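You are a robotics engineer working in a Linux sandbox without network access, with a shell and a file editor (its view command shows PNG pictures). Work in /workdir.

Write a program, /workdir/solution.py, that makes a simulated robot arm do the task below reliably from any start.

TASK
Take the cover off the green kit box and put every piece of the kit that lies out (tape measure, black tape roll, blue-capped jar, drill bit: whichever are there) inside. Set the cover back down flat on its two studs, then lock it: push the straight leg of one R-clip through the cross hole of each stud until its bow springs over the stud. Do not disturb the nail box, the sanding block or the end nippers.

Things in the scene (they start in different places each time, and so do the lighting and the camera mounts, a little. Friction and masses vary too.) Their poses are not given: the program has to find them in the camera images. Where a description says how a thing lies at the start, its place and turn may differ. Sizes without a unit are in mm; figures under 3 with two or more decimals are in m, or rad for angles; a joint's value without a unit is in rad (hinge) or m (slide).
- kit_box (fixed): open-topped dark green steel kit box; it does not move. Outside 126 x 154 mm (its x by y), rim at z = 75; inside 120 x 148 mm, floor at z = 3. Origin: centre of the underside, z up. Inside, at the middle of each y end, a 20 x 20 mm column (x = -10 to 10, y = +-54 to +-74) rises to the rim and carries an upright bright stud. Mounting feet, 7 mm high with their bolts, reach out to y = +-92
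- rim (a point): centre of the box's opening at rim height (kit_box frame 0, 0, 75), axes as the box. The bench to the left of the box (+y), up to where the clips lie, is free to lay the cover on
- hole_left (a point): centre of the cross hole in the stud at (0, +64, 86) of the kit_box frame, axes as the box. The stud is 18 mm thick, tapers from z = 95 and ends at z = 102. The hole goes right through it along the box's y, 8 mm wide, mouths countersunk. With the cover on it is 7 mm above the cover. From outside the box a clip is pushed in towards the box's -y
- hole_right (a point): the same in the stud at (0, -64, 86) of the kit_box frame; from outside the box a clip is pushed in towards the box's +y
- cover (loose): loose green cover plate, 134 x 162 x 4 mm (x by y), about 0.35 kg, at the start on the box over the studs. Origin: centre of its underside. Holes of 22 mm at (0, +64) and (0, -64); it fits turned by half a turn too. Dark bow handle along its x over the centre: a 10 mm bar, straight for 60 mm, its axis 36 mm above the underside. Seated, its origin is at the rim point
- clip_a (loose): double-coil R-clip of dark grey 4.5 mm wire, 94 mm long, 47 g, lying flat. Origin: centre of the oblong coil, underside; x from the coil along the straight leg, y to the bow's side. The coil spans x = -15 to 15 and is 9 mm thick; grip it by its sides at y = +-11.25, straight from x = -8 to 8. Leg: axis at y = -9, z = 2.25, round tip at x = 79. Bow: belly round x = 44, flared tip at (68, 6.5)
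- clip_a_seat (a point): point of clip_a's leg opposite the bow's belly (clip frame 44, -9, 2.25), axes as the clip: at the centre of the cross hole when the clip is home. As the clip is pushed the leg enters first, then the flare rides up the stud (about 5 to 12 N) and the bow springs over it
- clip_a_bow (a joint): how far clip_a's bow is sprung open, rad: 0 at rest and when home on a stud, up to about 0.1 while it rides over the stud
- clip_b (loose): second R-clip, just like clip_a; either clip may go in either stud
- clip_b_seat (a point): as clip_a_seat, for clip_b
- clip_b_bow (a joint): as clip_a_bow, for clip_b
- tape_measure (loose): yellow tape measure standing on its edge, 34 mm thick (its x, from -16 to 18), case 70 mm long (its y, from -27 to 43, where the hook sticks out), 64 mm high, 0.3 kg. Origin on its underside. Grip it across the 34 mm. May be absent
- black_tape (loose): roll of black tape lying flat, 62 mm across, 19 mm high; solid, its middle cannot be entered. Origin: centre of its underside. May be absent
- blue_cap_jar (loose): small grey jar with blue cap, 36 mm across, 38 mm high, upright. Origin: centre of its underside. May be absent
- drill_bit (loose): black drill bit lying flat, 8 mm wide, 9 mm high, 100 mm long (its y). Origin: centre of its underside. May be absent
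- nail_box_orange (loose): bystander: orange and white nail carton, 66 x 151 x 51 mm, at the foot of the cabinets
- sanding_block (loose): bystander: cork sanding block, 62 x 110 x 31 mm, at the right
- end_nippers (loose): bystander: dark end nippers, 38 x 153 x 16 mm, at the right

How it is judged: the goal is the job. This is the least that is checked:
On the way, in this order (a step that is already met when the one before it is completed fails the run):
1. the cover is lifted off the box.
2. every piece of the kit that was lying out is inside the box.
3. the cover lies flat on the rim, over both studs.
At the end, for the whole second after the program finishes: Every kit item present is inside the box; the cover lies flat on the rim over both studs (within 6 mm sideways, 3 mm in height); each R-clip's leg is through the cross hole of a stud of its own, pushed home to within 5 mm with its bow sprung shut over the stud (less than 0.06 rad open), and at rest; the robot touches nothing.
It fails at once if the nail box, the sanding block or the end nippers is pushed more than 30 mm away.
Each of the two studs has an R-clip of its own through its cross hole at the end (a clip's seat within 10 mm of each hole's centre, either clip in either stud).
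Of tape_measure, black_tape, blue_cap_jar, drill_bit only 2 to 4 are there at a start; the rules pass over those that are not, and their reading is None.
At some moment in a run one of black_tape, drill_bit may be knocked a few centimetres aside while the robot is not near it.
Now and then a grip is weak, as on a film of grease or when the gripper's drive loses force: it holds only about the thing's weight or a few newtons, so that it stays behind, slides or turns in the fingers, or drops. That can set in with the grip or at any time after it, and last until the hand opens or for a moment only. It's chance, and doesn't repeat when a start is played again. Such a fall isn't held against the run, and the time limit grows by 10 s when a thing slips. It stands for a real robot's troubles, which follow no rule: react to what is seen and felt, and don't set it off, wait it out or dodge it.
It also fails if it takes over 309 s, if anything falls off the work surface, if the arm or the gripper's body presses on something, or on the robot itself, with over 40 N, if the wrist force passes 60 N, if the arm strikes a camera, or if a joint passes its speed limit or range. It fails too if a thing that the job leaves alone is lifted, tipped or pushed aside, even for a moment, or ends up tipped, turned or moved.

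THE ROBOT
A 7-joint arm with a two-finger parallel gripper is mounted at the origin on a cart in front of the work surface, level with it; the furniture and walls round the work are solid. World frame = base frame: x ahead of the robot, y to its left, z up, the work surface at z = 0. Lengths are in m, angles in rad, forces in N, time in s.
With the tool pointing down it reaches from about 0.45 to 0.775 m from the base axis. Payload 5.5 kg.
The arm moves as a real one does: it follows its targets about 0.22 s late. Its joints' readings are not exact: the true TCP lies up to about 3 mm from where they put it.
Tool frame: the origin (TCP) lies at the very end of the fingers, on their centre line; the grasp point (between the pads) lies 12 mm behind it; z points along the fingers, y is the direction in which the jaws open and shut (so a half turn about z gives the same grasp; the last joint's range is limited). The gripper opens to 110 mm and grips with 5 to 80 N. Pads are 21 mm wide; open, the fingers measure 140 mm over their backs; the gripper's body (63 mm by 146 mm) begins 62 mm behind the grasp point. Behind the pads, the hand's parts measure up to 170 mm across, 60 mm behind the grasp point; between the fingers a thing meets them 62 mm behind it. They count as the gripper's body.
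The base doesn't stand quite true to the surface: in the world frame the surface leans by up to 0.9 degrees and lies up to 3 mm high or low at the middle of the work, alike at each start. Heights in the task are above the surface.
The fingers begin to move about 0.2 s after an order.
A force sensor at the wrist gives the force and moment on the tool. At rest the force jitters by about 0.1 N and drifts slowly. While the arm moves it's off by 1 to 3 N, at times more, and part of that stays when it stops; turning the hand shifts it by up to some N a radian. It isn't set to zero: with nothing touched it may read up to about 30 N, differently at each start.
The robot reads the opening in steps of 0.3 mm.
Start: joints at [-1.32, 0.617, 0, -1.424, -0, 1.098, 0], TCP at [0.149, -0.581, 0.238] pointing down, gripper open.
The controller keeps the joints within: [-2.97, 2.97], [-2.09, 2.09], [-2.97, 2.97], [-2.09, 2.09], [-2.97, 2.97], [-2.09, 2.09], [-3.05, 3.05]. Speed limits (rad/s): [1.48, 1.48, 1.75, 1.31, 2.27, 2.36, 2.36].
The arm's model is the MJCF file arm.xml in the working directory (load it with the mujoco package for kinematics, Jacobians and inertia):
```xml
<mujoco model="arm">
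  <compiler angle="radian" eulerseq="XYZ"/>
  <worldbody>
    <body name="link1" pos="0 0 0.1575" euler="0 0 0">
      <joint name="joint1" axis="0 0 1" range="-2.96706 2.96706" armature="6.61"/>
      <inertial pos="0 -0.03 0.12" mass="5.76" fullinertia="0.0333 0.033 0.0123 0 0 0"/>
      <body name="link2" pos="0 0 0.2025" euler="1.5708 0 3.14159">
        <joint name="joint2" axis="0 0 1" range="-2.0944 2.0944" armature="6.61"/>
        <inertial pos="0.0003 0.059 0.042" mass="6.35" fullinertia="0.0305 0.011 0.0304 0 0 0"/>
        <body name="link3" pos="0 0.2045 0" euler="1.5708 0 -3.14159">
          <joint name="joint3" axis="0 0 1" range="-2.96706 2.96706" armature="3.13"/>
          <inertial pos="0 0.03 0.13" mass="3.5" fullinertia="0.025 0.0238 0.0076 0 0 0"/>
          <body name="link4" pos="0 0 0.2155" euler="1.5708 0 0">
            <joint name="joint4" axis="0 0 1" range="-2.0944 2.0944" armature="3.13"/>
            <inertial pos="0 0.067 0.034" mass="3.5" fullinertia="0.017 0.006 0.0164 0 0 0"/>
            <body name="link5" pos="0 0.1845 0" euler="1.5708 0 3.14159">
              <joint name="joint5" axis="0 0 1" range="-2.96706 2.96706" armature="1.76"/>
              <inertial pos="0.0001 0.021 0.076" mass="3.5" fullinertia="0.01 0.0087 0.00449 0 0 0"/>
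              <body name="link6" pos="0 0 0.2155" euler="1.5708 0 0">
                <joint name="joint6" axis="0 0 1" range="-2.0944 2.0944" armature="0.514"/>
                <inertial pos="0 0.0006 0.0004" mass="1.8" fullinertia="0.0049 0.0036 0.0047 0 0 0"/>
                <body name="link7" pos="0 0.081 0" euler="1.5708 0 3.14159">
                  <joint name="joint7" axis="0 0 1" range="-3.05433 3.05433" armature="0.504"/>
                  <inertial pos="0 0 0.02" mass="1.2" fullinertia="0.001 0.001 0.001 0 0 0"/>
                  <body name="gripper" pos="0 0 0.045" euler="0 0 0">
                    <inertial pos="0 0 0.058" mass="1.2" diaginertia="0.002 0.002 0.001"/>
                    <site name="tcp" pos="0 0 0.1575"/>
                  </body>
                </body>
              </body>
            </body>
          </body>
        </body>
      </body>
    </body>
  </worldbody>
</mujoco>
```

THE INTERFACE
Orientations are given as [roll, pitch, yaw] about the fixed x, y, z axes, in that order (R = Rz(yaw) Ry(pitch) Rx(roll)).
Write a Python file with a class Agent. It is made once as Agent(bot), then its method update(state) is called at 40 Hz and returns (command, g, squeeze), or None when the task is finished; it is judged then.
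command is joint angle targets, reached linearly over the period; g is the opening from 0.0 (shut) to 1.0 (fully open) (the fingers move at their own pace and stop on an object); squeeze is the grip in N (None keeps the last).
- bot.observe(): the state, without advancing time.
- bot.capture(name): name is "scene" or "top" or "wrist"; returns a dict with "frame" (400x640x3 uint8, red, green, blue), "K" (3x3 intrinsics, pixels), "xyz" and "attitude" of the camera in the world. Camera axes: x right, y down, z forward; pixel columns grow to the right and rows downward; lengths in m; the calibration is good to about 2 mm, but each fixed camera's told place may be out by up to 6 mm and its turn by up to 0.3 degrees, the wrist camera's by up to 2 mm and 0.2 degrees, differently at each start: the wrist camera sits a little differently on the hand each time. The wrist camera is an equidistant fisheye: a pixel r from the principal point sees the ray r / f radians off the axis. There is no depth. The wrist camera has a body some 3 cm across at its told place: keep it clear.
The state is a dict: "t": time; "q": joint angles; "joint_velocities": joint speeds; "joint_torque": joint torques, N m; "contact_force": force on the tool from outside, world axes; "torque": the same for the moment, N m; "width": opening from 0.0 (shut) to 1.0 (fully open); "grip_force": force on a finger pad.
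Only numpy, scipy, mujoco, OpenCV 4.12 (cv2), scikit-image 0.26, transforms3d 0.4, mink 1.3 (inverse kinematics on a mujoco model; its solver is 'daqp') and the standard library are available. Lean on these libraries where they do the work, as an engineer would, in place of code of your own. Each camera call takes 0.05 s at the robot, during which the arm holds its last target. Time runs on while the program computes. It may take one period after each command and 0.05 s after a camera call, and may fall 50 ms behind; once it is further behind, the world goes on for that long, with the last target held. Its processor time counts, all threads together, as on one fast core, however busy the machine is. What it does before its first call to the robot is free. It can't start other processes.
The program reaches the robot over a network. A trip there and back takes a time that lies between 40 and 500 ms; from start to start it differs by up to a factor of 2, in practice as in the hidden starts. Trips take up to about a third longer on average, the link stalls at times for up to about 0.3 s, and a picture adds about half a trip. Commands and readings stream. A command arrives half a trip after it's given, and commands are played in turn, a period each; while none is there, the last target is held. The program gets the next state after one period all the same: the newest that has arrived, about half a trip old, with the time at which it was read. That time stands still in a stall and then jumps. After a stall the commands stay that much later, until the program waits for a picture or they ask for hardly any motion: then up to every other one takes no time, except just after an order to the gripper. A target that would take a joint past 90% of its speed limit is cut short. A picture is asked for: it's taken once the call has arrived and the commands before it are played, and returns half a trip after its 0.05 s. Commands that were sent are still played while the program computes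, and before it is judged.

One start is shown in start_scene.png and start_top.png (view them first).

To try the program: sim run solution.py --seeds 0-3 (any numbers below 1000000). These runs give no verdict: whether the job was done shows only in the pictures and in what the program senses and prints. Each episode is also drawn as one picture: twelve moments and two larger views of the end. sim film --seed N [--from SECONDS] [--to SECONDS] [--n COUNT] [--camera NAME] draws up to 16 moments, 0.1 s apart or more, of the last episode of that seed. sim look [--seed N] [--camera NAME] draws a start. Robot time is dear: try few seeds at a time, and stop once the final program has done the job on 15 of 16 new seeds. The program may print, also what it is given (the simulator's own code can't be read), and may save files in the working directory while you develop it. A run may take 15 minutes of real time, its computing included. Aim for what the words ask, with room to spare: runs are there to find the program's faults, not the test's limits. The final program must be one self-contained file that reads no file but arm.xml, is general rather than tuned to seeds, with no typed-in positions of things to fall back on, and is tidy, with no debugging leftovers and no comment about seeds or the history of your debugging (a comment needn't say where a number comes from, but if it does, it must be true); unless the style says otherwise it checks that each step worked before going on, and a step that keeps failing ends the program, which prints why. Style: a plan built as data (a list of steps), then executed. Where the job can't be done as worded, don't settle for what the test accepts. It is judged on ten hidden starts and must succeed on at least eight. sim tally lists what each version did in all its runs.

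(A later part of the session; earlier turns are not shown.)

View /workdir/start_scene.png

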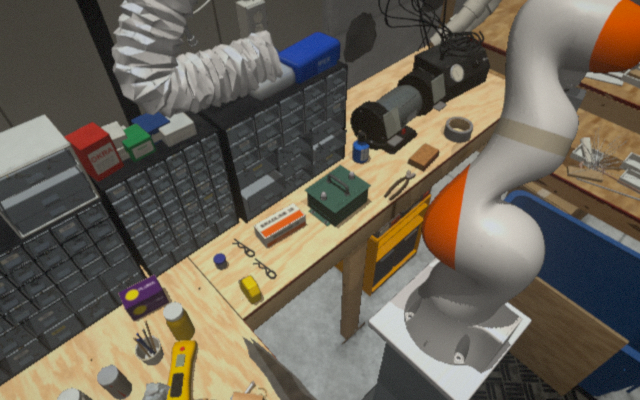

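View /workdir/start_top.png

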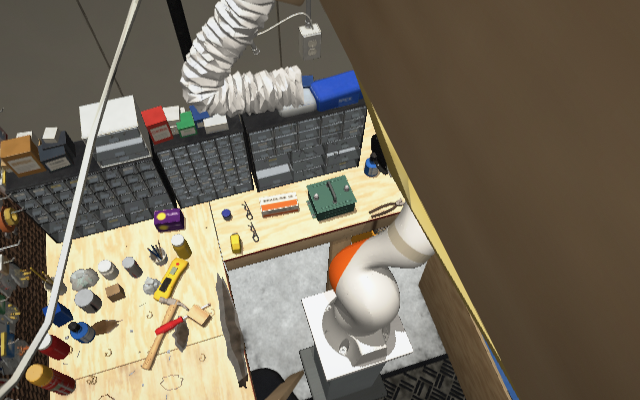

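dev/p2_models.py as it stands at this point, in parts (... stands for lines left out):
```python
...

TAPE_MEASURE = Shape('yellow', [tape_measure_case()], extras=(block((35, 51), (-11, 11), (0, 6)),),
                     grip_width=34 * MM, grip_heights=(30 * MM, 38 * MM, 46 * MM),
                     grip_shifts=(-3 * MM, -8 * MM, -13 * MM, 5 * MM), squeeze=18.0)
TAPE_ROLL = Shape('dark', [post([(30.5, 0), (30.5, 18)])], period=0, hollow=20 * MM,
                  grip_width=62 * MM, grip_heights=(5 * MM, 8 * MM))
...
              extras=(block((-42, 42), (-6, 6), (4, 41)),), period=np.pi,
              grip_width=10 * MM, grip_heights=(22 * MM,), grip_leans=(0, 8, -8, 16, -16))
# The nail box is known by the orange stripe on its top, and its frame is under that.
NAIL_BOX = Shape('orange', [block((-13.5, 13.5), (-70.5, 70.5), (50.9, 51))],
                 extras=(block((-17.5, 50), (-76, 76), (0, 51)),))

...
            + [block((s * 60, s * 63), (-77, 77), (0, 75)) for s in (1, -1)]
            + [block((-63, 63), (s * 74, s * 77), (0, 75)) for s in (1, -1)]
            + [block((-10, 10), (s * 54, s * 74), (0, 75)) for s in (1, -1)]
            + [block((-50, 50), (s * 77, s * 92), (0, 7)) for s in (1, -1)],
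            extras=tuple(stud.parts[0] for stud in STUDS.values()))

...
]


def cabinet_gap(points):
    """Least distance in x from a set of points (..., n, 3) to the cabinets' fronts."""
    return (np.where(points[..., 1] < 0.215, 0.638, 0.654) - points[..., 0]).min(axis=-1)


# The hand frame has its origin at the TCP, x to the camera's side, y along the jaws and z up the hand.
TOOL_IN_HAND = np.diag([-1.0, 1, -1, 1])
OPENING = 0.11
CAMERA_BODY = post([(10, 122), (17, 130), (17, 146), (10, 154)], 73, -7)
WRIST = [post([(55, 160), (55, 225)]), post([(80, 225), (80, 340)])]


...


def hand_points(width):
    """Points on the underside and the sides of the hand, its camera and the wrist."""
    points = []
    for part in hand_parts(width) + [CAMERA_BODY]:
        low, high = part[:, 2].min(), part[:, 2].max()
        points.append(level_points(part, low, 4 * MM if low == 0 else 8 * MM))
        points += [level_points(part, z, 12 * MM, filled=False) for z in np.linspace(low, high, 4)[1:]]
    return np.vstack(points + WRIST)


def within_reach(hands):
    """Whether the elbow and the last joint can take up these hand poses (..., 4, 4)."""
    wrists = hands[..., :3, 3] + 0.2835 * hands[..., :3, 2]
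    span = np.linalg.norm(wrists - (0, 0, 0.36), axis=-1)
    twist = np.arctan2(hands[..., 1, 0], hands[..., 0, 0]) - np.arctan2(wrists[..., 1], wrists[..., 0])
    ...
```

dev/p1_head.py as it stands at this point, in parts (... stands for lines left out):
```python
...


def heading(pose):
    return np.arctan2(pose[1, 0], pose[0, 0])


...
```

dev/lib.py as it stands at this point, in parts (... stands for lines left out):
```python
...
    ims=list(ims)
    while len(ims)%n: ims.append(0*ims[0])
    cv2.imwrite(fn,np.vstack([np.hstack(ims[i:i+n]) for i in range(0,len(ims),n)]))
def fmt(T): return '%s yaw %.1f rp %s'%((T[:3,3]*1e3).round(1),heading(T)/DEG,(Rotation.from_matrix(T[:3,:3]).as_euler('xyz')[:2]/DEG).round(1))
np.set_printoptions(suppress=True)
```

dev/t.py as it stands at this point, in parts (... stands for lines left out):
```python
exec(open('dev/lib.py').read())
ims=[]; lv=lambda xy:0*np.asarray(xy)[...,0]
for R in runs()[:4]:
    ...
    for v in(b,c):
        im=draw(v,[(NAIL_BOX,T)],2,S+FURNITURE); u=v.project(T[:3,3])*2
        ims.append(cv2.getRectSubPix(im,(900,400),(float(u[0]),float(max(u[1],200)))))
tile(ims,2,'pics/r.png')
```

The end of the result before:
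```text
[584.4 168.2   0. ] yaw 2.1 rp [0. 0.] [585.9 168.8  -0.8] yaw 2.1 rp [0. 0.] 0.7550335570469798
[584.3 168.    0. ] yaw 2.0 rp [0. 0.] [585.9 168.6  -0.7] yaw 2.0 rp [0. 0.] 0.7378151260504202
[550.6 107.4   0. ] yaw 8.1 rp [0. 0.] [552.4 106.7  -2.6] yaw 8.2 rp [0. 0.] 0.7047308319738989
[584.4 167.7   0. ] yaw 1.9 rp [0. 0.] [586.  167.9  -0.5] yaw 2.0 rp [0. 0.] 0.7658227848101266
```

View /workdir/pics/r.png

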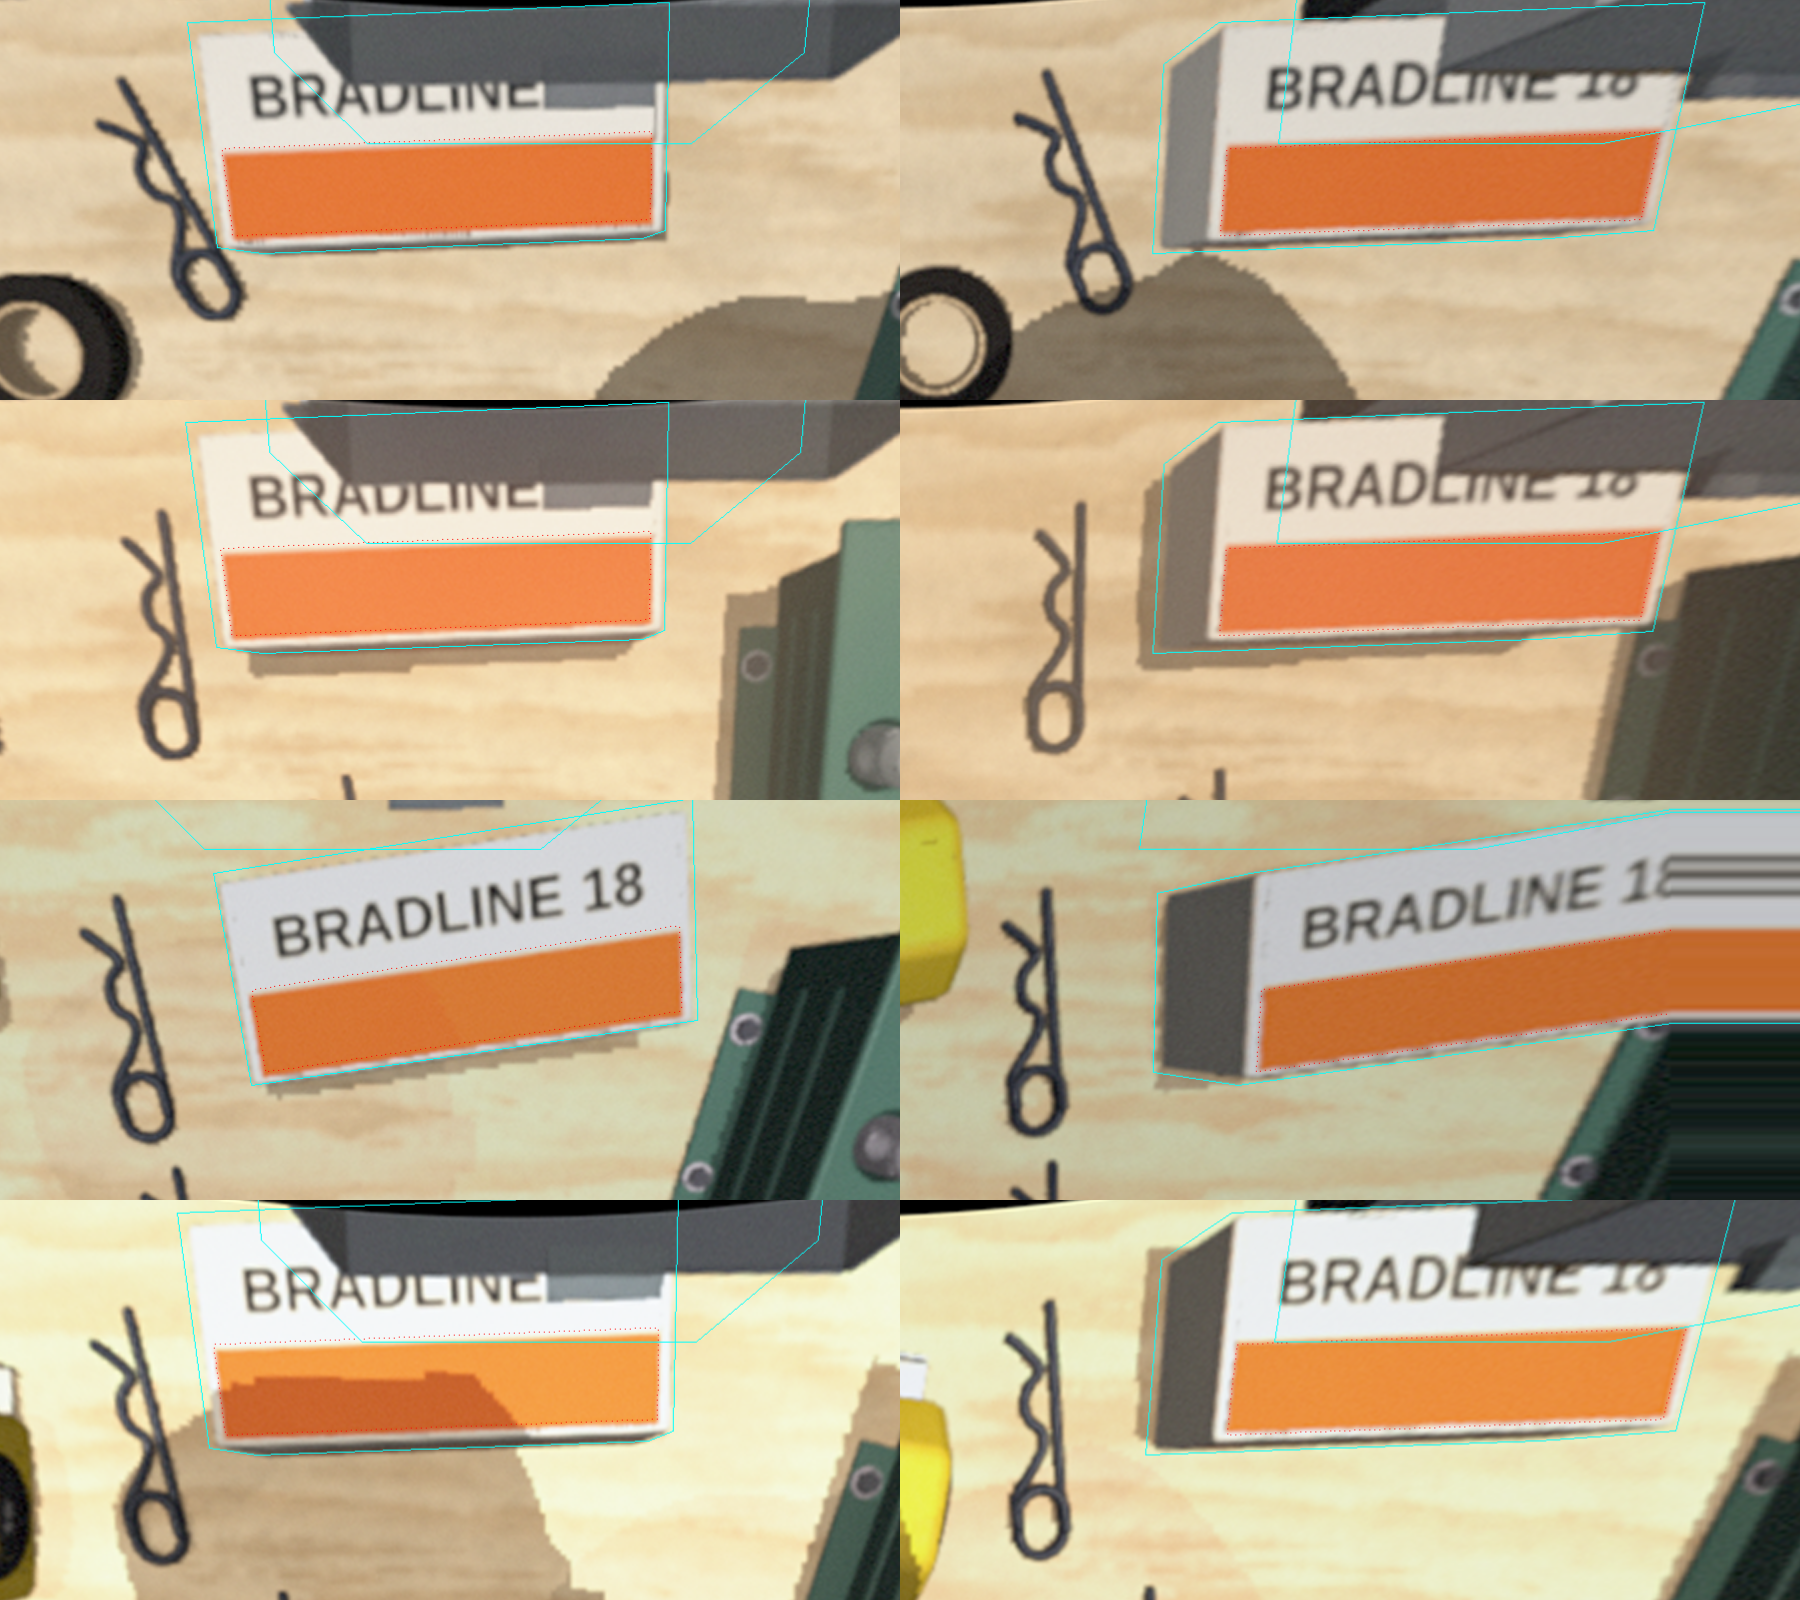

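```bash
cd /workdir; python - <<'E'
s=open('dev/p2_models.py').read()
s=s.replace("grip_shifts=(-3 * MM, -8 * MM, -13 * MM, 5 * MM)","grip_shifts=(-3 * MM, -8 * MM, 16 * MM, -13 * MM)")
s=s.replace("block((-50, 50), (s * 77","block((-46, 46), (s * 77")
s=s.replace("[block((-13.5, 13.5), (-70.5, 70.5), (50.9, 51))]","[block((-13, 13), (-70.5, 70.5), (50.4, 50.5))]")
a=s.index('def cabinet_gap'); b=s.index('# The hand frame has')
s=s[:a].rstrip()+"\n\n"+s[b:]
s=s.replace("WRIST = [post([(55, 160), (55, 225)]), post([(80, 225), (80, 340)])]","FLANGE = post([(60, 160), (60, 225)])\nWRIST_HEIGHT = 0.2835")
s=s.replace("return np.vstack(points + WRIST)","return np.vstack(points + [FLANGE])").replace("its camera and the wrist.","its camera and the arm's flange.")
s=s.replace("0.2835 * hands","WRIST_HEIGHT * hands")
s+='''def cabinet_gap(hands, points):
    """Least distance in x from the cabinets' fronts to the wrist and the points (..., n, 3), for each hand pose."""
    wrists = hands[..., :3, 3] + WRIST_HEIGHT * hands[..., :3, 2]
    sideways = np.abs(wrists[..., 1]) / np.linalg.norm(wrists[..., :2], axis=-1)
    wrists[..., 0] += np.maximum(0.08, 0.062 + 0.06 * sideways)
    points = np.concatenate([points, wrists[..., None, :]], axis=-2)
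    return (np.where(points[..., 1] < 0.215, 0.638, 0.654) - points[..., 0]).min(axis=-1)


'''
open('dev/p2_models.py','w').write(s)
s=open('dev/p4_plan.py').read()
s=s.replace("""def cabinet_cost(points):
    gap = cabinet_gap(points)""","""def cabinet_cost(hands, points):
    gap = cabinet_gap(hands, points)""")
s=s.replace("base + penalty + cabinet_cost(placed)","base + penalty + cabinet_cost(hands, placed)").replace("(8 * MM) + cabinet_cost(placed)","(8 * MM) + cabinet_cost(hands[some], placed)")
s=s.replace("""0.4 * np.abs(np.arctan2(hands[:, 1, 0], hands[:, 0, 0]))""","0.4 * np.abs(heading(hands))").replace("np.abs(np.arctan2(hands[:, 1, 0], hands[:, 0, 0]))","np.abs(heading(hands))")
a=s.index("    poses = poses[inside]"); b=s.index("    return choose_rest(shape, in_hand, box @ poses")
s=s[:a]+'''    off_centre = np.abs(poses[:, 1, 3])
    keep = inside & (off_centre > (0.03 if shape is TAPE_MEASURE else -1))
    poses = poses[keep]
    costs = (0.04 - off_centre[keep]).clip(0) / 0.04 + 0.2 * np.abs(heading(box @ poses @ np.linalg.inv(in_hand)))
'''+s[b:]
s=s.replace("poses = pose_grid(xs, box[1, 3] + np.arange(0.14, 0.32, 6 * MM), 0, np.arange(-180, 180, 10) * DEG)",
 "ys = box[1, 3] + (np.arange(0.14, 0.3, 5 * MM) if shape is COVER else np.arange(0.17, 0.5, 12 * MM))\n    poses = pose_grid(xs, ys, 0, np.arange(-180, 180, 10) * DEG)")
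s=s.replace("xs = np.arange(BENCH_EDGE + 0.035, 0.54, 6 * MM)","xs = np.arange(BENCH_EDGE + 0.035, 0.52, 6 * MM)")
s=s.replace('''class Bench:''','''def choose_rake(clip, heights):
    """A stroke of the shut finger tips over a clip's wires that draws it by its coil to where it can be gripped.

    Returns the hand's poses at the start and the end, and the clip's pose after it.
    """
    points, best = hand_points(0), (np.inf, None)
    for distance, swerve in itertools.product(np.arange(20, 71, 10) * MM, np.array([0, 15, -15]) * DEG):
        pull = clip.pose[:3, :3] @ (-distance * np.cos(swerve), -distance * np.sin(swerve), 0)
        path = np.array([shifted(clip.pose, share * pull) for share in np.linspace(0.2, 1, 8)])
        if path[-1, 0, 3] < BENCH_EDGE + 0.03 or heights.lift(apply(path, clip.shape.underside), 3 * MM).max() > 0:
            continue
        grasps = choose_grasps(Thing(clip.shape, path[-1]), heights)
        for side, lean in itertools.product(np.array([0, 3, -3, 6, -6]) * MM, np.array([0, 8, 16, 24]) * DEG):
            start = clip.pose @ frame((20 * MM, side, 6 * MM), pitch=-lean) @ frame((10.5 * MM, 0, 0))
            end = shifted(start, pull * (1 + 5 * MM / distance))
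            hands = np.array([shifted(start, share * (end - start)[:3, 3]) for share in np.linspace(0, 1, 8)])
            placed = apply(hands, points)
            if grasps and within_reach(hands).all():
                room = min((cost for margin, cost in MARGINS.items() if heights.lift(placed, margin).max() < 0), default=np.inf)
                cost = grasps[0].cost + room + cabinet_cost(hands, placed).max() + 3 * lean + abs(swerve) + 10 * distance + 50 * abs(side)
                best = min(best, (cost, (start, end, path[-1])), key=lambda pair: pair[0])
    return best[1]


class Bench:''')
open('dev/p4_plan.py','w').write(s)
s=open('dev/p1_head.py').read()
s=s.replace("return np.arctan2(pose[1, 0], pose[0, 0])","return np.arctan2(pose[..., 1, 0], pose[..., 0, 0])")
open('dev/p1_head.py','w').write(s)
E
cat > dev/p5_arm.py <<'E'
# ---------------------------------------------------------------- the arm

class Dropped(StepFailed):
    """What the hand held has gone from between the pads."""


def coordinates(pose):
    """x, y, z, yaw, pitch, roll."""
    return np.concatenate([pose[:3, 3], Rotation.from_matrix(pose[:3, :3]).as_euler('xyz')[::-1]])


def pose_between(start, goal, share, inward=0.0):
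    """A pose on the way between two sets of coordinates, on a path that bows by `inward` towards the robot."""
    place = start + share * (goal - start)
    return frame(place[:3] - (inward * np.sin(np.pi * share), 0, 0), *place[3:])


class Arm:
    """Motions as generators, which yield once for each command. Poses are the hand frame's."""
    OVERLOAD = 25.0

    def __init__(self):
        model = mujoco.MjModel.from_xml_path('arm.xml')
        self.configuration = mink.Configuration(model)
        self.reaching = mink.FrameTask('tcp', 'site', position_cost=1.0, orientation_cost=0.3)
        self.elbow_up = mink.PostureTask(model, cost=np.array([0, 0, 0.02, 0, 0, 0, 0]))
        self.elbow_up.set_target(np.zeros(7))
        self.limits = [mink.ConfigurationLimit(model, min_distance_from_limits=0.015)]
        self.state = self.joints = self.pose = None
        self.opening, self.squeeze = OPENING, 20.0
        self.least_width = None     # while a thing is held, the width below which it has gone

    def read(self, state):
        self.state = state
        if self.joints is None:
            self.joints = np.array(state['q'])
            self.pose = self.pose_at(self.joints)

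    def command(self):
        return self.joints, self.opening / OPENING, self.squeeze

    @property
    def width(self):
        return self.state['width'] * OPENING

    @property
    def force(self):
        return np.array(self.state['contact_force'])

    @property
    def measured(self):
        return self.pose_at(self.state['q'])

    def pose_at(self, joints):
        self.configuration.update(joints)
        return self.configuration.get_transform_frame_to_world('tcp', 'site').as_matrix() @ TOOL_IN_HAND

    def aim(self, pose):
        self.configuration.update(self.joints)
        self.reaching.set_target(mink.SE3.from_matrix(pose @ TOOL_IN_HAND))
        for _ in range(2):
            step = mink.solve_ik(self.configuration, [self.reaching, self.elbow_up], 1.0, 'daqp', 1e-6, limits=self.limits)
            self.configuration.integrate_inplace(step, 1.0)
        if np.linalg.norm(self.reaching.compute_error(self.configuration)[:3]) > 2 * MM:
            raise StepFailed('the pose is out of reach')
        self.joints, self.pose = self.configuration.q.copy(), pose

    def tick(self):
        yield
        if self.least_width is not None and self.width < self.least_width:
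            self.least_width = None
            raise Dropped('the thing has slipped out of the jaws')

    def wait(self, seconds):
        for _ in range(round(seconds / PERIOD)):
            yield from self.tick()

    def settle(self):
        """Wait until the arm has reached its last target."""
        for _ in range(round(2.5 / PERIOD)):
            if np.abs(self.state['q'] - self.joints).max() < 4e-4:
                return
            yield from self.tick()

    def move(self, goal, speed=0.3, inward=0.0, limit=OVERLOAD):
        """A smooth move. If the force on the hand changes by more than `limit` it backs off and fails."""
        start, end = coordinates(self.pose), coordinates(goal)
        length, turn = np.linalg.norm((end - start)[:3]) + abs(inward), np.linalg.norm((end - start)[3:])
        if length < 0.01 * MM and turn < 1e-4:
            return
        seconds = max(1.57 * length / speed, 2.0 * np.sqrt(length), 1.57 * turn / 1.5, 1.0 * np.sqrt(turn), 0.15)
        unloaded = self.force
        for phase in np.linspace(0, np.pi, int(seconds / PERIOD) + 2)[1:]:
            self.aim(pose_between(start, end, (1 - np.cos(phase)) / 2, inward))
            yield from self.tick()
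            if np.linalg.norm(self.force - unloaded) > limit:
                way = (end - start)[:3] / max(length, 1 * MM)
                yield from self.move(shifted(self.measured, -2 * MM * way), speed=1.0, limit=np.inf)
                raise StepFailed('the hand has run into something')

    def creep(self, way, distance, speed, stop):
        """Go along `way` at a steady speed. Returns the measured pose at which stop() held, or None."""
        start = self.pose
        for gone in np.linspace(0, distance, max(int(distance / speed / PERIOD), 1) + 1)[1:]:
            self.aim(shifted(start, gone * np.asarray(way)))
            yield from self.tick()
            if stop():
                break
        else:
            for _ in range(round(1.0 / PERIOD)):
                if stop():
                    break
                if np.abs(self.state['q'] - self.joints).max() < 2e-4:
                    return None
                yield from self.tick()
            else:
                return None
        reached = self.measured
        self.aim(reached)
        return reached

    def lower_until_touch(self, distance, speed, force):
        yield from self.settle()
        unloaded = self.force[2]
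        return (yield from self.creep((0, 0, -1), distance, speed, lambda: self.force[2] - unloaded > force))

    def open(self, width):
        self.least_width, self.opening = None, min(width, OPENING)
        for _ in range(round(2.0 / PERIOD)):
            if abs(self.width - self.opening) < 0.8 * MM:
                break
            yield
        yield from self.wait(0.1)

    def grip(self, width, squeeze, play=3 * MM):
        """Shut gently on a thing of the given width, and check that it is there and firmly held."""
        self.squeeze = squeeze
        while self.opening > width - 4 * MM:
            self.opening = max(self.opening - 0.05 * PERIOD, 0)
            yield
        self.opening, firm = 0.0, 0
        for _ in range(round(1.5 / PERIOD)):
            yield
            firm = firm + 1 if self.state['grip_force'] > 0.7 * squeeze else 0
            if firm >= 6:
                break
        if abs(self.width - width) > 4 * MM:
            raise StepFailed(f'the jaws have shut to {self.width / MM:.1f} mm, not {width / MM:.1f} mm')
        if not firm:
            raise StepFailed('the grip is weak')
        self.least_width = self.width - play


E
cat > dev/p6_job.py <<'E'
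# ---------------------------------------------------------------- the job

LOOKOUTS = [frame((0.47, -0.06, 0.20)), frame((0.475, 0.15, 0.19)), frame((0.475, 0.38, 0.19))]
WORK_AREA = (BENCH_EDGE, 0.635, -0.28, 0.52)
SEATED = frame((0, 0, RIM))


class Job:
    """What is known of the scene, and the actions that the plan's steps are made of."""

    def __init__(self, bot, arm):
        self.bot, self.arm = bot, arm
        self.bench = Bench()
        self.mount_error = np.zeros(3)
        self.box = None
        self.things = {}        # by name: what lies somewhere, as last seen or set down
        self.packed = set()
        self.locks = {}         # by side: the name of the clip in that stud
        self.load = None        # the name of what the hand holds, and the Thing in the hand's frame

    # ---- knowing the scene

    def solids(self, *except_for):
        parts = [part for name, thing in self.things.items() if name not in except_for for part in thing.solids()]
        return parts + (BOX.solids(self.box) if self.box is not None and 'box' not in except_for else [])

    def heights(self, *except_for):
        return HeightMap(FURNITURE + self.solids(*except_for))

    def in_box_frame(self, point):
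        return apply(np.linalg.inv(self.box), point)

    def over_box(self, point):
        return (np.abs(self.in_box_frame(point)[:2]) < (0.06, 0.074)).all()

    def ground(self, xy):
        """Height of the bench, or of the cover where that lies."""
        height = self.bench.height(xy)
        if 'cover' in self.things:
            cover = self.things['cover'].pose
            if (np.abs(apply(np.linalg.inv(cover), (*xy[:2], cover[2, 3]))[:2]) < (0.067, 0.081)).all():
                return cover[2, 3] + 4 * MM
        return height

    def look(self):
        yield from self.arm.settle()
        return View(self.bot.capture('wrist'), self.arm.pose, self.arm.width, self.mount_error)

    def look_at(self, point, height=0.11):
        """A picture from close above a point."""
        hand = frame((np.clip(point[0] - 0.05, 0.4, 0.535), point[1], point[2] + height))
        while not within_reach(hand) and hand[0, 3] < 0.5:
            hand[0, 3] += 5 * MM
        self.arm.opening = OPENING
        yield from self.travel(hand)
        return (yield from self.look())

    def masked(self, views, name):
        """The views without the pixels of whatever else is known to be there."""
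        if name in ('cover', 'nail box'):
            return views
        parts = FURNITURE + self.solids(name, 'cover', 'box') + [apply(self.box, STUDS[s].corners) for s in STUDS]
        if 'cover' in self.things:
            parts.append(apply(self.things['cover'].pose, COVER.extras[0]))
        return [view.without(parts) for view in views]

    def spot(self, name, views, area=None):
        """Bring a thing's pose up to date from the views, searching `area` if it has moved. Returns whether it is seen."""
        views = self.masked(views, name)
        thing = self.things.get(name)
        if thing:
            pose = raised(thing.pose, self.ground(thing.pose[:2, 3]) - thing.pose[2, 3])
            pose, support = fit(views, thing.shape, pose, freedom_of(thing.shape), (6, 4, 3))
            if support > 0.7:
                thing.pose = pose
                return True
        thing = area and find(views, SHAPES[name], area, self.ground)
        if thing:
            self.things[name] = thing
        return bool(thing)

    def spot_cover(self, views):
        """Find the cover: on the box, on the bench, or leaning after a fall. Returns whether it is seen."""
        guesses = [self.things['cover'].pose] if 'cover' in self.things else []
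        best, best_support = None, 0.45
        for stage in range(3):
            for guess in guesses:
                pose, support = fit(views, COVER, guess, freedom_of(COVER, 10 * MM, 0.1), (16, 12, 8, 5, 3, 3))
                if support > best_support:
                    best, best_support = pose, support
            if best_support > 0.8 or stage == 2:
                break
            area = around(views[-1].centre - (0.06, 0, 0), 0.1)
            if stage == 0:
                guesses = [search(views[-1], COVER, area, level)[1] for level in (0, RIM)]
            else:
                flat = frame(*(lambda pose: (pose[:3, 3], wrap(heading(pose), np.pi)))(search(views[-1], COVER, area, 0.04)[1]))
                guesses = [shifted(flat, (0, dy, dz)) @ frame(roll=roll * DEG) for dy in (-0.02, 0.01, 0.04)
                           for dz, roll in ((0, -30), (0.02, -55), (-0.025, -10), (0.05, -10), (0.05, 10))]
        if best is not None:
            self.things['cover'] = Thing(COVER, best @ frame(yaw=np.pi * (abs(heading(best)) > np.pi / 2)))
        return best is not None

    def cover_is_seated(self):
        offset = np.linalg.inv(self.box @ SEATED) @ self.things['cover'].pose
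        return np.linalg.norm(offset[:2, 3]) < 4 * MM and abs(offset[2, 3]) < 2.5 * MM and tilt(offset) < 2.5 * DEG

    def locate(self, name):
        """Look closely at a thing and its neighbours; if it is not where it was, search the bench."""
        for attempt in range(2):
            if name in self.things:
                middle = middle_of(self.things[name].shape, self.things[name].pose)
                view = yield from self.look_at(middle, 0.12 if name == 'cover' else 0.10)
                if self.spot_cover([view]) if name == 'cover' else self.spot(name, [view], around(middle, 0.07)):
                    self.spot_neighbours(name, view)
                    return True
            if attempt or not (yield from self.search_bench(name)):
                return False

    def spot_neighbours(self, name, view):
        for other in [*KIT, *CLIPS]:
            if other != name and other in self.things and other not in self.packed and other not in self.locks.values():
                thing = self.things[other]
                middle = middle_of(thing.shape, thing.pose)
                near = np.linalg.norm((middle - self.things[name].pose[:3, 3])[:2]) < 0.17
                if near and view.share_seen(apply(thing.pose, thing.shape.underside)) > 0.7:
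                    self.spot(other, [view], around(middle, 0.06))

    def search_bench(self, name):
        lookouts = sorted(LOOKOUTS, key=lambda pose: abs(pose[1, 3] - self.arm.pose[1, 3]))
        self.things.pop(name, None)
        self.arm.opening = OPENING
        for lookout in lookouts:
            yield from self.travel(lookout)
            view = yield from self.look()
            if name == 'cover':
                found = self.spot_cover([view])
            else:
                found = self.spot(name, [view], (*WORK_AREA[:2], lookout[1, 3] - 0.22, min(lookout[1, 3] + 0.2, WORK_AREA[3])))
                if not found and name in CLIPS and lookout is LOOKOUTS[0]:
                    found = self.spot(name, [view], around(self.box[:2, 3], 0.08))
            if found:
                return True
        return False

    # ---- moving things

    def travel(self, goal, above=0.0):
        """Rise as far as needed and go to over `goal`, at least `above` higher than it."""
        arm = self.arm
        points = hand_points(max(arm.width, arm.opening))
        if self.load:
            points = np.vstack([points, apply(self.load[1].pose, self.load[1].shape.underside)])
        start, end = coordinates(arm.pose), coordinates(goal)
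        heights = self.heights()
        for inward in np.array([0, 15, -15, 30, -30, 50, 75, 100]) * MM:
            hands = np.array([pose_between(start, end, share, inward) for share in np.linspace(0, 1, 31)])
            placed = apply(hands, points)
            cruise = max((hands[:, 2, 3] + heights.lift(placed, 12 * MM)).max(), 0.03)
            hands[:, 2, 3] = np.linspace(max(start[2], cruise), max(end[2] + above, cruise), len(hands))
            gaps = cabinet_gap(hands, placed)
            if within_reach(hands[1:-1]).all() and gaps.min() > min(gaps[0], gaps[-1], 10 * MM) - 0.5 * MM:
                break
        else:
            raise StepFailed('there is no free path')
        yield from arm.move(hands[0], 0.2)
        yield from arm.move(hands[-1], inward=inward)

    def pick(self, name, grasp):
        arm, thing = self.arm, self.things[name]
        arm.opening = grasp.opening
        yield from self.travel(grasp.hand)
        if thing.shape.grip_heights[0] > 3 * MM:
            yield from arm.move(raised(grasp.hand, 4 * MM), 0.15)
            yield from arm.move(grasp.hand, 0.02)
            yield from arm.settle()
        else:
            yield from self.feel_ground(thing, grasp.hand)
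        yield from arm.grip(thing.shape.grip_width, thing.shape.squeeze, (1.5 if name in CLIPS else 3) * MM)
        in_hand = np.linalg.inv(arm.pose) @ thing.pose
        in_hand[1, 3] = 0.0
        self.load = (name, Thing(thing.shape, in_hand))
        del self.things[name]

    def feel_ground(self, thing, hand):
        """Come down to a grasp of a flat thing, taking its height from where the finger tips touch."""
        arm, place = self.arm, thing.pose[:3, 3]
        touching = raised(hand, -thing.shape.grip_heights[0])
        on_bench = abs(place[2] - self.bench.height(place)) < 2 * MM
        doubt = 1.2 * MM + (2.5 * self.bench.doubt(place) if on_bench else 3 * MM)
        yield from arm.move(raised(touching, doubt + 3 * MM), 0.15)
        yield from arm.move(raised(touching, doubt), 0.015)
        touched = yield from arm.lower_until_touch(2 * doubt + 1 * MM, 0.8 * MM, 2.0)
        if touched is None:
            raise StepFailed('the finger tips have not found the ground')
        error = touched[2, 3] - touching[2, 3]
        thing.pose = raised(thing.pose, error)
        if on_bench and abs(error) < 2.5 * MM:
            self.bench.note(thing.pose[:3, 3], 0.3 * MM)
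        arm.aim(raised(hand, error))
        yield from arm.wait(0.25)

    def release(self, gap=RELEASE_GAP):
        name, held = self.load
        self.things[name], self.load = Thing(held.shape, self.arm.pose @ held.pose), None
        yield from self.arm.open(self.arm.width + 2 * gap)

    def set_down(self, hand):
        """Bring the load to just over its place, or until it meets something, and let go."""
        arm = self.arm
        yield from self.travel(hand, 15 * MM)
        yield from arm.move(raised(hand, 15 * MM), 0.1, limit=12)
        touched = yield from arm.lower_until_touch(14 * MM, 15 * MM, 4.0)
        yield from arm.settle()
        yield from self.release()
        return 0.0 if touched is None else touched[2, 3] - hand[2, 3]

    def set_aside(self):
        name, held = self.load
        _, _, hand = rest_on_bench(held.shape, held.pose, self.box, self.bench.height, self.heights())
        if hand is None:
            raise StepFailed(f'there is no free place on the bench for the {name}')
        yield from self.set_down(hand)

    def measure_load(self, view, freedom):
        """Fit the held thing's pose in the hand anew; fails if it is not seen there."""
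        name, held = self.load
        pose, support = fit([view], held.shape, view.hand @ held.pose, freedom)
        if support < GOOD_FIT:
            raise StepFailed(f'the {name} does not lie in the jaws as it should')
        held.pose = np.linalg.inv(view.hand) @ pose

    def recover(self):
        """After a failed try: lay down what is held, or note where it was let go, and free the hand."""
        arm = self.arm
        try:
            if self.load and arm.least_width is not None:
                yield from self.set_aside()
        except StepFailed as why:
            print(f'  while laying it down: {why}')
        if self.load:
            yield from self.release()
            yield from arm.wait(0.5)
        elif arm.opening == 0:
            yield from arm.open(arm.width + 2 * RELEASE_GAP)

    # ---- the plan's steps

    def survey(self):
        views = []
        for lookout in LOOKOUTS:
            yield from self.travel(lookout)
            views.append((yield from self.look()))
        error = mount_error(views)
        self.mount_error = self.mount_error + error
        for view in views:
            view.centre = view.centre + view.hand[:3, :3] @ error
        self.things.clear()
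        if not self.spot_cover(views[:1]):
            raise StepFailed('the cover is not seen')
        cover = self.things['cover'].pose
        studs = Shape('steel', [stud.corners for stud in STUDS.values()])
        self.box, support = fit(views[:1], studs, frame(cover[:3, 3] - (0, 0, RIM), heading(cover)),
                                (2 * MM, 2 * MM, 0, 0, 0, 0.03), (6, 4, 3))
        if support < GOOD_FIT:
            raise StepFailed('the studs are not seen')
        self.bench.note(self.box[:3, 3], 0.8 * MM)
        area = (*WORK_AREA[:2], self.box[1, 3] + 0.14, WORK_AREA[3])
        if not self.spot('nail box', views[1:], area):
            raise StepFailed('the nail box is not seen')
        nails = self.things['nail box']
        nails.pose = frame(nails.pose[:3, 3], wrap(heading(nails.pose), np.pi))
        for name in ('tape measure', 'tape roll', 'jar', *CLIPS, 'drill bit'):
            masked = self.masked(views[:0:-1], name)
            thing = find(masked, SHAPES[name][:1], area, self.bench.height)
            if thing:
                self.things[name] = thing
            if name in CLIPS:
                if not thing:
                    raise StepFailed('two clips are not seen')
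                self.bench.note(fit(masked, CLIP, thing.pose, freedom_of(CLIP, 5 * MM), (4, 3))[0][:3, 3], 1.0 * MM)
        print('  found:', ', '.join(self.things))

    def pick_cover(self):
        if not (yield from self.locate('cover')):
            raise StepFailed('the cover is not seen')
        cover = self.things['cover']
        if tilt(cover.pose) < 2.5 * DEG:
            cover.pose = frame(cover.pose[:3, 3], heading(cover.pose))
        # The handle's bar is round, so the hand stays upright about it however the cover leans.
        bar = cover.pose @ frame((0, 0, 36 * MM))
        upright = frame(bar[:3, 3], *coordinates(bar)[3:5]) @ frame((0, 0, -36 * MM))
        grasps = choose_grasps(Thing(COVER, upright), self.heights('cover'))
        if not grasps:
            raise StepFailed("the cover's handle cannot be reached")
        yield from self.pick('cover', grasps[0])
        self.load[1].pose = np.linalg.inv(self.arm.pose) @ cover.pose

    def take_cover_off(self):
        yield from self.pick_cover()
        yield from self.arm.move(raised(self.arm.pose, 42 * MM), 0.05, limit=20)
        self.measure_load((yield from self.look()), freedom_of(COVER, 5 * MM, 0.05))
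        yield from self.set_aside()
        view = yield from self.look_at(self.things['cover'].pose[:3, 3], 0.12)
        if not self.spot_cover([view]):
            raise StepFailed('the cover is not seen on the bench')
        cover = self.things['cover'].pose
        if tilt(cover) > 6 * DEG or cover[2, 3] > 15 * MM:
            raise StepFailed('the cover does not lie flat on the bench')

    def pack(self, name):
        if name in self.packed:
            return
        if not (yield from self.locate(name)):
            yield from self.confirm_packed(name, fell=True)
            return
        thing, heights = self.things[name], self.heights(name)
        if self.over_box(thing.pose[:3, 3]):
            yield from self.confirm_packed(name, fell=True)
            return
        grasps = choose_grasps(thing, heights)
        if not grasps:
            raise StepFailed(f'the {name} cannot be reached')
        best_cost, best, target = np.inf, grasps[0], None
        for grasp in grasps[:16]:
            if grasp.cost + 1.5 > best_cost:
                break
            cost, pose, hand = rest_in_box(thing.shape, np.linalg.inv(grasp.hand) @ thing.pose, self.box, heights)
            if grasp.cost + cost < best_cost:
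                best_cost, best, target = grasp.cost + cost, grasp, (pose, hand)
        yield from self.pick(name, best)
        if target is None:
            yield from self.set_aside()
            raise StepFailed(f'the {name} had to be laid aside for a better grip')
        early = yield from self.set_down(target[1])
        self.things[name].pose = raised(target[0], early)
        yield from self.confirm_packed(name, fell=False)

    def confirm_packed(self, name, fell):
        """Look into the box for the thing."""
        expected = self.things.pop(name, None)
        if expected:
            self.things[name] = expected
        view = yield from self.look_at(self.box[:3, 3] + (-0.02, 0, 0), 0.13)
        self.packed.add(name)

    def put_cover_on(self):
        arm = self.arm
        yield from self.pick_cover()
        held = self.load[1]
        seated = min((self.box @ SEATED @ frame(yaw=turn) for turn in (0, np.pi)),
                     key=lambda pose: abs(heading(pose @ np.linalg.inv(held.pose))))
        yield from self.travel(seated @ np.linalg.inv(held.pose), 38 * MM)
        self.measure_load((yield from self.look()), freedom_of(COVER, 5 * MM, 0.05))
        hand = seated @ np.linalg.inv(held.pose)
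        if tilt(hand) > 20 * DEG or cabinet_gap(hand, apply(hand, hand_points(0.03))) < 4 * MM:
            raise StepFailed('the cover has turned in the jaws')
        yield from arm.move(raised(hand, 32 * MM), 0.05)
        touched = yield from arm.lower_until_touch(31 * MM, 15 * MM, 6.0)
        if touched is not None and touched[2, 3] - hand[2, 3] > 6 * MM:
            raise StepFailed('the cover has caught on a stud')
        yield from arm.settle()
        yield from self.release(6 * MM)
        view = yield from self.look_at(self.box[:3, 3] + (0, 0, RIM), 0.12)
        if not (self.spot_cover([view]) and self.cover_is_seated()):
            raise StepFailed('the cover does not lie flat over the studs')

    def hole(self, side):
        """A stud's cross hole, with x the way a clip is pushed in from outside."""
        return self.box @ frame((0, side * STUD_Y, HOLE_HEIGHT), -side * np.pi / 2)

    def pick_clip(self):
        free = [name for name in CLIPS if name not in self.locks.values()]
        name = min(free, key=lambda name: self.things[name].pose[0, 3] if name in self.things else 0)
        for _ in range(3):
            if not (yield from self.locate(name)):
                raise StepFailed(f'{name} is not seen')
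            clip, heights = self.things[name], self.heights(name)
            grasps = choose_grasps(clip, heights)
            rake = None if grasps and grasps[0].cost < 3 else choose_rake(clip, heights)
            if rake is None:
                break
            yield from self.rake(clip, *rake)
        if not grasps:
            raise StepFailed(f'{name} cannot be reached')
        yield from self.pick(name, grasps[0])

    def rake(self, clip, start, end, after):
        arm = self.arm
        arm.opening = 0.0
        yield from self.travel(start)
        yield from arm.move(raised(start, 3 * MM), 0.15)
        if (yield from arm.lower_until_touch(3 * MM, 1.0 * MM, 2.0)) is not None:
            end = raised(end, arm.pose[2, 3] + 1 * MM - end[2, 3])
            yield from arm.move(raised(arm.pose, 1 * MM))
        yield from arm.move(end, 0.04, limit=8)
        yield from arm.move(shifted(end, clip.pose[:3, 0] * 3 * MM + (0, 0, 0.03)), 0.1)
        clip.pose = after

    def hand_for(self, hole, depth, roll, offset=(0, 0)):
        """The hand's pose that puts the centre of the held clip's leg end `depth` past the hole's centre."""
        held = self.load[1]
        leg_end = held.pose @ frame(LEG_AXIS[held.shape] + LEG_END)
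        return hole @ frame((depth, *offset), roll=roll) @ np.linalg.inv(leg_end)

    def roll_for(self, side):
        """The least turn about the leg that keeps the hand clear of the cabinets all through a push."""
        points = hand_points(35 * MM)
        for roll in np.arange(0, 31, 3) * DEG * side:
            hands = np.array([self.hand_for(self.hole(side), depth, roll) for depth in (-24 * MM, 34 * MM)])
            if cabinet_gap(hands, apply(hands, points)).min() > 8 * MM:
                return roll
        raise StepFailed('the stud is too near the cabinets')

    def sight_hole(self, side, view):
        stud = STUDS[side]
        clip = self.load[1]
        pose, support = fit([view.without(clip.shape.solids(view.hand @ clip.pose))], stud, self.box, (3 * MM, 3 * MM, 0, 0, 0, 0))
        if support < GOOD_FIT:
            raise StepFailed('the stud is not seen')
        return shifted(self.hole(side), (pose - self.box)[:3, 3])

    def measure_clip(self, side, view):
        """Fit the held clip anew. Returns how far it has moved in the jaws."""
        before = self.load[1].pose
        self.measure_load(view.without([apply(self.box, STUDS[side].corners)]), (5 * MM, 5 * MM, 0, 0, 0, 0.1))
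        return np.linalg.norm((self.load[1].pose - before)[:3, 3])

    def lock(self, side):
        arm = self.arm
        yield from self.pick_clip()
        name, held = self.load
        yield from arm.move(raised(arm.pose, 20 * MM), 0.08)
        self.measure_clip(side, (yield from self.look()))

        roll = self.roll_for(side)
        hover = self.hand_for(self.hole(side), -24 * MM, roll, (0, 6 * MM))
        yield from self.travel(hover)
        yield from arm.move(hover, 0.1)
        view = yield from self.look()
        if self.measure_clip(side, view) > 5 * MM:
            raise StepFailed('the clip has slid in the jaws')
        hole = yield from self.feel_hole_height(self.sight_hole(side, view), roll)
        try:
            hole = yield from self.enter_hole(hole, roll)
            yield from self.push_home(side, hole, roll)
        except Dropped:
            raise
        except StepFailed:
            yield from arm.move(self.hand_for(hole, -24 * MM, roll), 0.02, limit=np.inf)
            raise
        yield from self.release(4 * MM)
        yield from arm.move(raised(arm.pose, 25 * MM), 0.1)
        self.confirm_locked(side, name, (yield from self.look()))

    def feel_hole_height(self, hole, roll):
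        """Touch the cover with the leg's end, just in front of the stud: the hole is 7 mm above it."""
        arm = self.arm
        expected = self.hand_for(hole, -14 * MM, roll, (0, -4.75 * MM))
        yield from arm.move(raised(expected, 10 * MM), 0.05)
        yield from arm.move(raised(expected, 3 * MM), 0.02)
        touched = yield from arm.lower_until_touch(7 * MM, 1.5 * MM, 0.8)
        if touched is None:
            raise StepFailed("the clip's leg has not found the cover")
        print('  touch', (touched[2, 3] - expected[2, 3]) / MM)
        return raised(hole, touched[2, 3] - expected[2, 3])

    def enter_hole(self, hole, roll):
        """Feed the leg's end into the hole, trying round about if it butts on the stud."""
        arm, way = self.arm, hole[:3, 0]
        for offset in np.array([(0, 0), (0, -2), (0, 2), (2, 0), (-2, 0)]) * MM:
            yield from arm.move(self.hand_for(hole, -13 * MM, roll, offset), 0.02)
            yield from arm.settle()
            unloaded = arm.force
            butted = yield from arm.creep(way, 9 * MM, 3 * MM, lambda: (unloaded - arm.force) @ way > 5)
            if butted is None:
                return hole @ frame((0, *offset))
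            yield from arm.move(shifted(butted, -5 * MM * way), 0.03, limit=np.inf)
        raise StepFailed('the leg does not enter the hole')

    def push_home(self, side, hole, roll):
        """Push in stages, checking after each that the clip has gone along with the hand."""
        arm, way = self.arm, hole[:3, 0]
        unloaded, slid = arm.force, 0.0
        for short in (19 * MM, 11 * MM, 0):
            goal = self.hand_for(hole, (LEG_END - LEG_SEAT)[0] - short, roll)
            distance = (goal - arm.pose)[:3, 3] @ way
            if (yield from arm.creep(way, distance, 10 * MM, lambda: np.linalg.norm(arm.force - unloaded) > 28)) is not None:
                raise StepFailed('the clip has jammed')
            if short:
                slid += self.measure_clip(side, (yield from self.look()))
                if slid > 3.5 * MM:
                    raise StepFailed('the clip has slid in the jaws')
        yield from arm.settle()

    def confirm_locked(self, side, name, view):
        clip = self.things[name]
        view = view.without([apply(self.box, STUDS[side].corners)])
        clip.pose, support = fit([view], clip.shape, clip.pose, freedom_of(clip.shape, 1 * MM, 0.05))
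        miss = apply(np.linalg.inv(self.hole(side)) @ clip.pose, LEG_AXIS[clip.shape] + LEG_SEAT)
        print('  seat', (miss / MM).round(1), support)
        if support < 0.5 or np.linalg.norm(miss[:2]) > 4 * MM:
            raise StepFailed('the clip is not home')
        self.locks[side] = name

    def withdraw(self):
        yield from self.travel(LOOKOUTS[0])
        yield from self.arm.settle()


@dataclass(frozen=True)
class Step:
    title: str
    action: object          # a method of Job
    arguments: tuple = ()
    tries: int = 4


PLAN = [
    Step('survey the bench', Job.survey, tries=2),
    Step('take the cover off', Job.take_cover_off),
    *[Step(f'pack the {name}', Job.pack, (name,)) for name in KIT],
    Step('put the cover on', Job.put_cover_on),
    Step('lock the right stud', Job.lock, (-1,)),
    Step('lock the left stud', Job.lock, (1,)),
    Step('withdraw', Job.withdraw, tries=1),
]


class Agent:
    def __init__(self, bot):
        self.arm = Arm()
        self.job = Job(bot, self.arm)
        self.run = self.execute(PLAN)

    def execute(self, plan):
        for step in plan:
            print(f"{self.arm.state['t']:5.1f} s  {step.title}")
            for _ in range(step.tries):
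                try:
                    yield from step.action(self.job, *step.arguments)
                    break
                except StepFailed as why:
                    print(f"{self.arm.state['t']:5.1f} s    failed: {why}")
                    yield from self.job.recover()
            else:
                print(f'Stopped: could not {step.title}.')
                return
        print('Done: the kit is packed and locked.')

    def update(self, state):
        self.arm.read(state)
        try:
            next(self.run)
        except StopIteration:
            return None
        return self.arm.command()
E
python - <<'E'
s=open('dev/p6_job.py').read()
s=s.replace("""        if name in self.packed:
            return
""","""        if name not in self.kit:
            return
""").replace("        self.packed = set()\n","        self.kit = set()        # the pieces that were found lying out\n        self.packed = set()\n").replace("        print('  found:', ', '.join(self.things))","        self.kit = set(KIT) & set(self.things)\n        print('  lying out:', ', '.join(sorted(self.kit)))")
open('dev/p6_job.py','w').write(s)
E
cat > dev/hook.py <<'E'


# ---- development hooks
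import pickle, time, traceback, os
LOG=[]; SHOTS=[]; EV=[]; TAG='%d'%(time.time()*1000%1e8)
def _f(T): return '%s yaw %.1f rp %s'%((T[:3,3]*1e3).round(1),heading(T)/DEG,(Rotation.from_matrix(T[:3,:3]).as_euler('xyz')[:2]/DEG).round(1))
np.set_printoptions(suppress=True)
_look=Job.look
def look(self):
    yield from self.arm.settle()
    shot=self.bot.capture('wrist')
    SHOTS.append(dict(shot=shot,hand=self.arm.pose,width=self.arm.width,err=self.mount_error,t=self.arm.state['t'],box=self.box,fits=[],
        things={k:(SHAPES[k].index(v.shape),v.pose.copy()) for k,v in self.things.items()}))
    return View(shot,self.arm.pose,self.arm.width,self.mount_error)
Job.look=look
_fit=fit
def fit(views,shape,pose,*a,**k):
    r=_fit(views,shape,pose,*a,**k)
    if SHOTS: SHOTS[-1]['fits'].append((shape.colour,shape.parts,r[0].copy(),r[1]))
    return r
_ml=Job.measure_load
def ml(self,view,fr):
    _ml(self,view,fr); EV.append('%.1f in hand %s'%(self.arm.state['t'],_f(self.load[1].pose)))
Job.measure_load=ml
_pick=Job.pick
def pick(self,name,g):
    EV.append('%.1f pick %s cost %.1f %s open %.0f'%(self.arm.state['t'],name,g.cost,_f(g.hand),g.opening*1e3))
    yield from _pick(self,name,g); EV.append('%.1f   at z %.1f width %.1f bench %s'%(self.arm.state['t'],self.arm.pose[2,3]*1e3,self.arm.width*1e3,(self.bench.plane*1e3).round(1)))
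Job.pick=pick
_rel=Job.release
def rel(self,*a):
    EV.append('%.1f release %s %s'%(self.arm.state['t'],self.load[0],_f(np.linalg.inv(self.box)@self.arm.pose@self.load[1].pose))); yield from _rel(self,*a)
Job.release=rel
_up=Agent.update
def dump(self):
    pickle.dump(dict(log=LOG,shots=SHOTS,ev=EV),open('data/run_%s.pkl'%TAG,'wb'))
def up(self,st):
    try: r=_up(self,st)
    except Exception: traceback.print_exc(); print(traceback.format_exc()); r=None
    LOG.append((st,self.arm.pose.copy(),self.arm.opening))
    if r is None: dump(self); print('TAG',TAG,'box',_f(self.job.box) if self.job.box is not None else None)
    elif len(LOG)%200==0: dump(self)
    return r
Agent.update=up
E
cat > dev/build.sh <<'E'
cd /workdir; cat dev/p1_head.py dev/p2_models.py dev/p3_vision.py dev/p4_plan.py dev/p5_arm.py dev/p6_job.py > solution.py; cat solution.py dev/hook.py > dev/sol_dev.py; python -c "import solution"
E
cat > dev/show.py <<'E'
exec(open('dev/lib.py').read()); from plot import plot
f=sorted(glob.glob('data/run_*%s*'%(sys.argv[1] if sys.argv[1]!='-' else '')))[-1]; D=pickle.load(open(f,'rb'))
t0,t1=(float(sys.argv[2]),float(sys.argv[3])) if len(sys.argv)>3 else (0,999)
print('\n'.join(e for e in D['ev'] if t0<=float(e.split()[0])<=t1)); ims=[]
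for s in D['shots']:
    if not t0<=s['t']<=t1: continue
    v=View(s['shot'],s['hand'],s['width'],s['err']); im=draw(v,[],1)
    for col,parts,T,q in s['fits'][-4:]:
        P,_=outline(v,[apply(T,p) for p in parts])
        for u in v.project(P): cv2.circle(im,(int(round(u[0])),int(round(u[1]))),0,(0,0,255) if q>.6 else (255,0,255),-1)
    im=im[40:460,190:810].copy(); cv2.putText(im,'%.1f '%s['t']+' '.join('%s %.2f'%(c,q) for c,_,_,q in s['fits'][-4:]),(5,412),0,.5,(0,255,255)); ims.append(im)
if ims: tile(ims[:15],3,'pics/r.png')
if ims[15:]: tile(ims[15:30],3,'pics/r3.png')
L=[l for l in D['log'] if t0<=l[0]['t']<=t1]; t=[l[0]['t'] for l in L]; F=np.array([l[0]['contact_force'] for l in L]); M=np.array([l[0]['torque'] for l in L]); P=np.array([fk(l[0]['q'])[:3,3] for l in L])
plot([('F',t,F-F[0]),('M',t,M-M[0]),('xyz',t,(P-P[0]*(1,1,0))*1e3),('w,grip',t,[(l[0]['width']*110,l[0]['grip_force']) for l in L])],'pics/r2.png')
E
sh dev/build.sh; time sim run dev/sol_dev.py --seeds 1
```

```text
seed 1: ran (20.24 s, 2.57 s of it while the program computed)
  peaks (forces smoothed over 0.04 s; joint_speed as a share of its limit): {'wrist_N': 1.81, 'joint_speed': 0.44}
  printed:
      0.0 s  survey the bench
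      8.4 s    failed: the nail box is not seen
     17.6 s    failed: the nail box is not seen
    Stopped: could not survey the bench.
    TAG 26627305 box [531.3 -38.   -1. ] yaw 0.8 rp [0. 0.]
seed 1 drawn, picture: /workdir/pics/film_17_1.png
1 run

real	1m15.784s
user	0m0.036s
sys	0m0.000s
```

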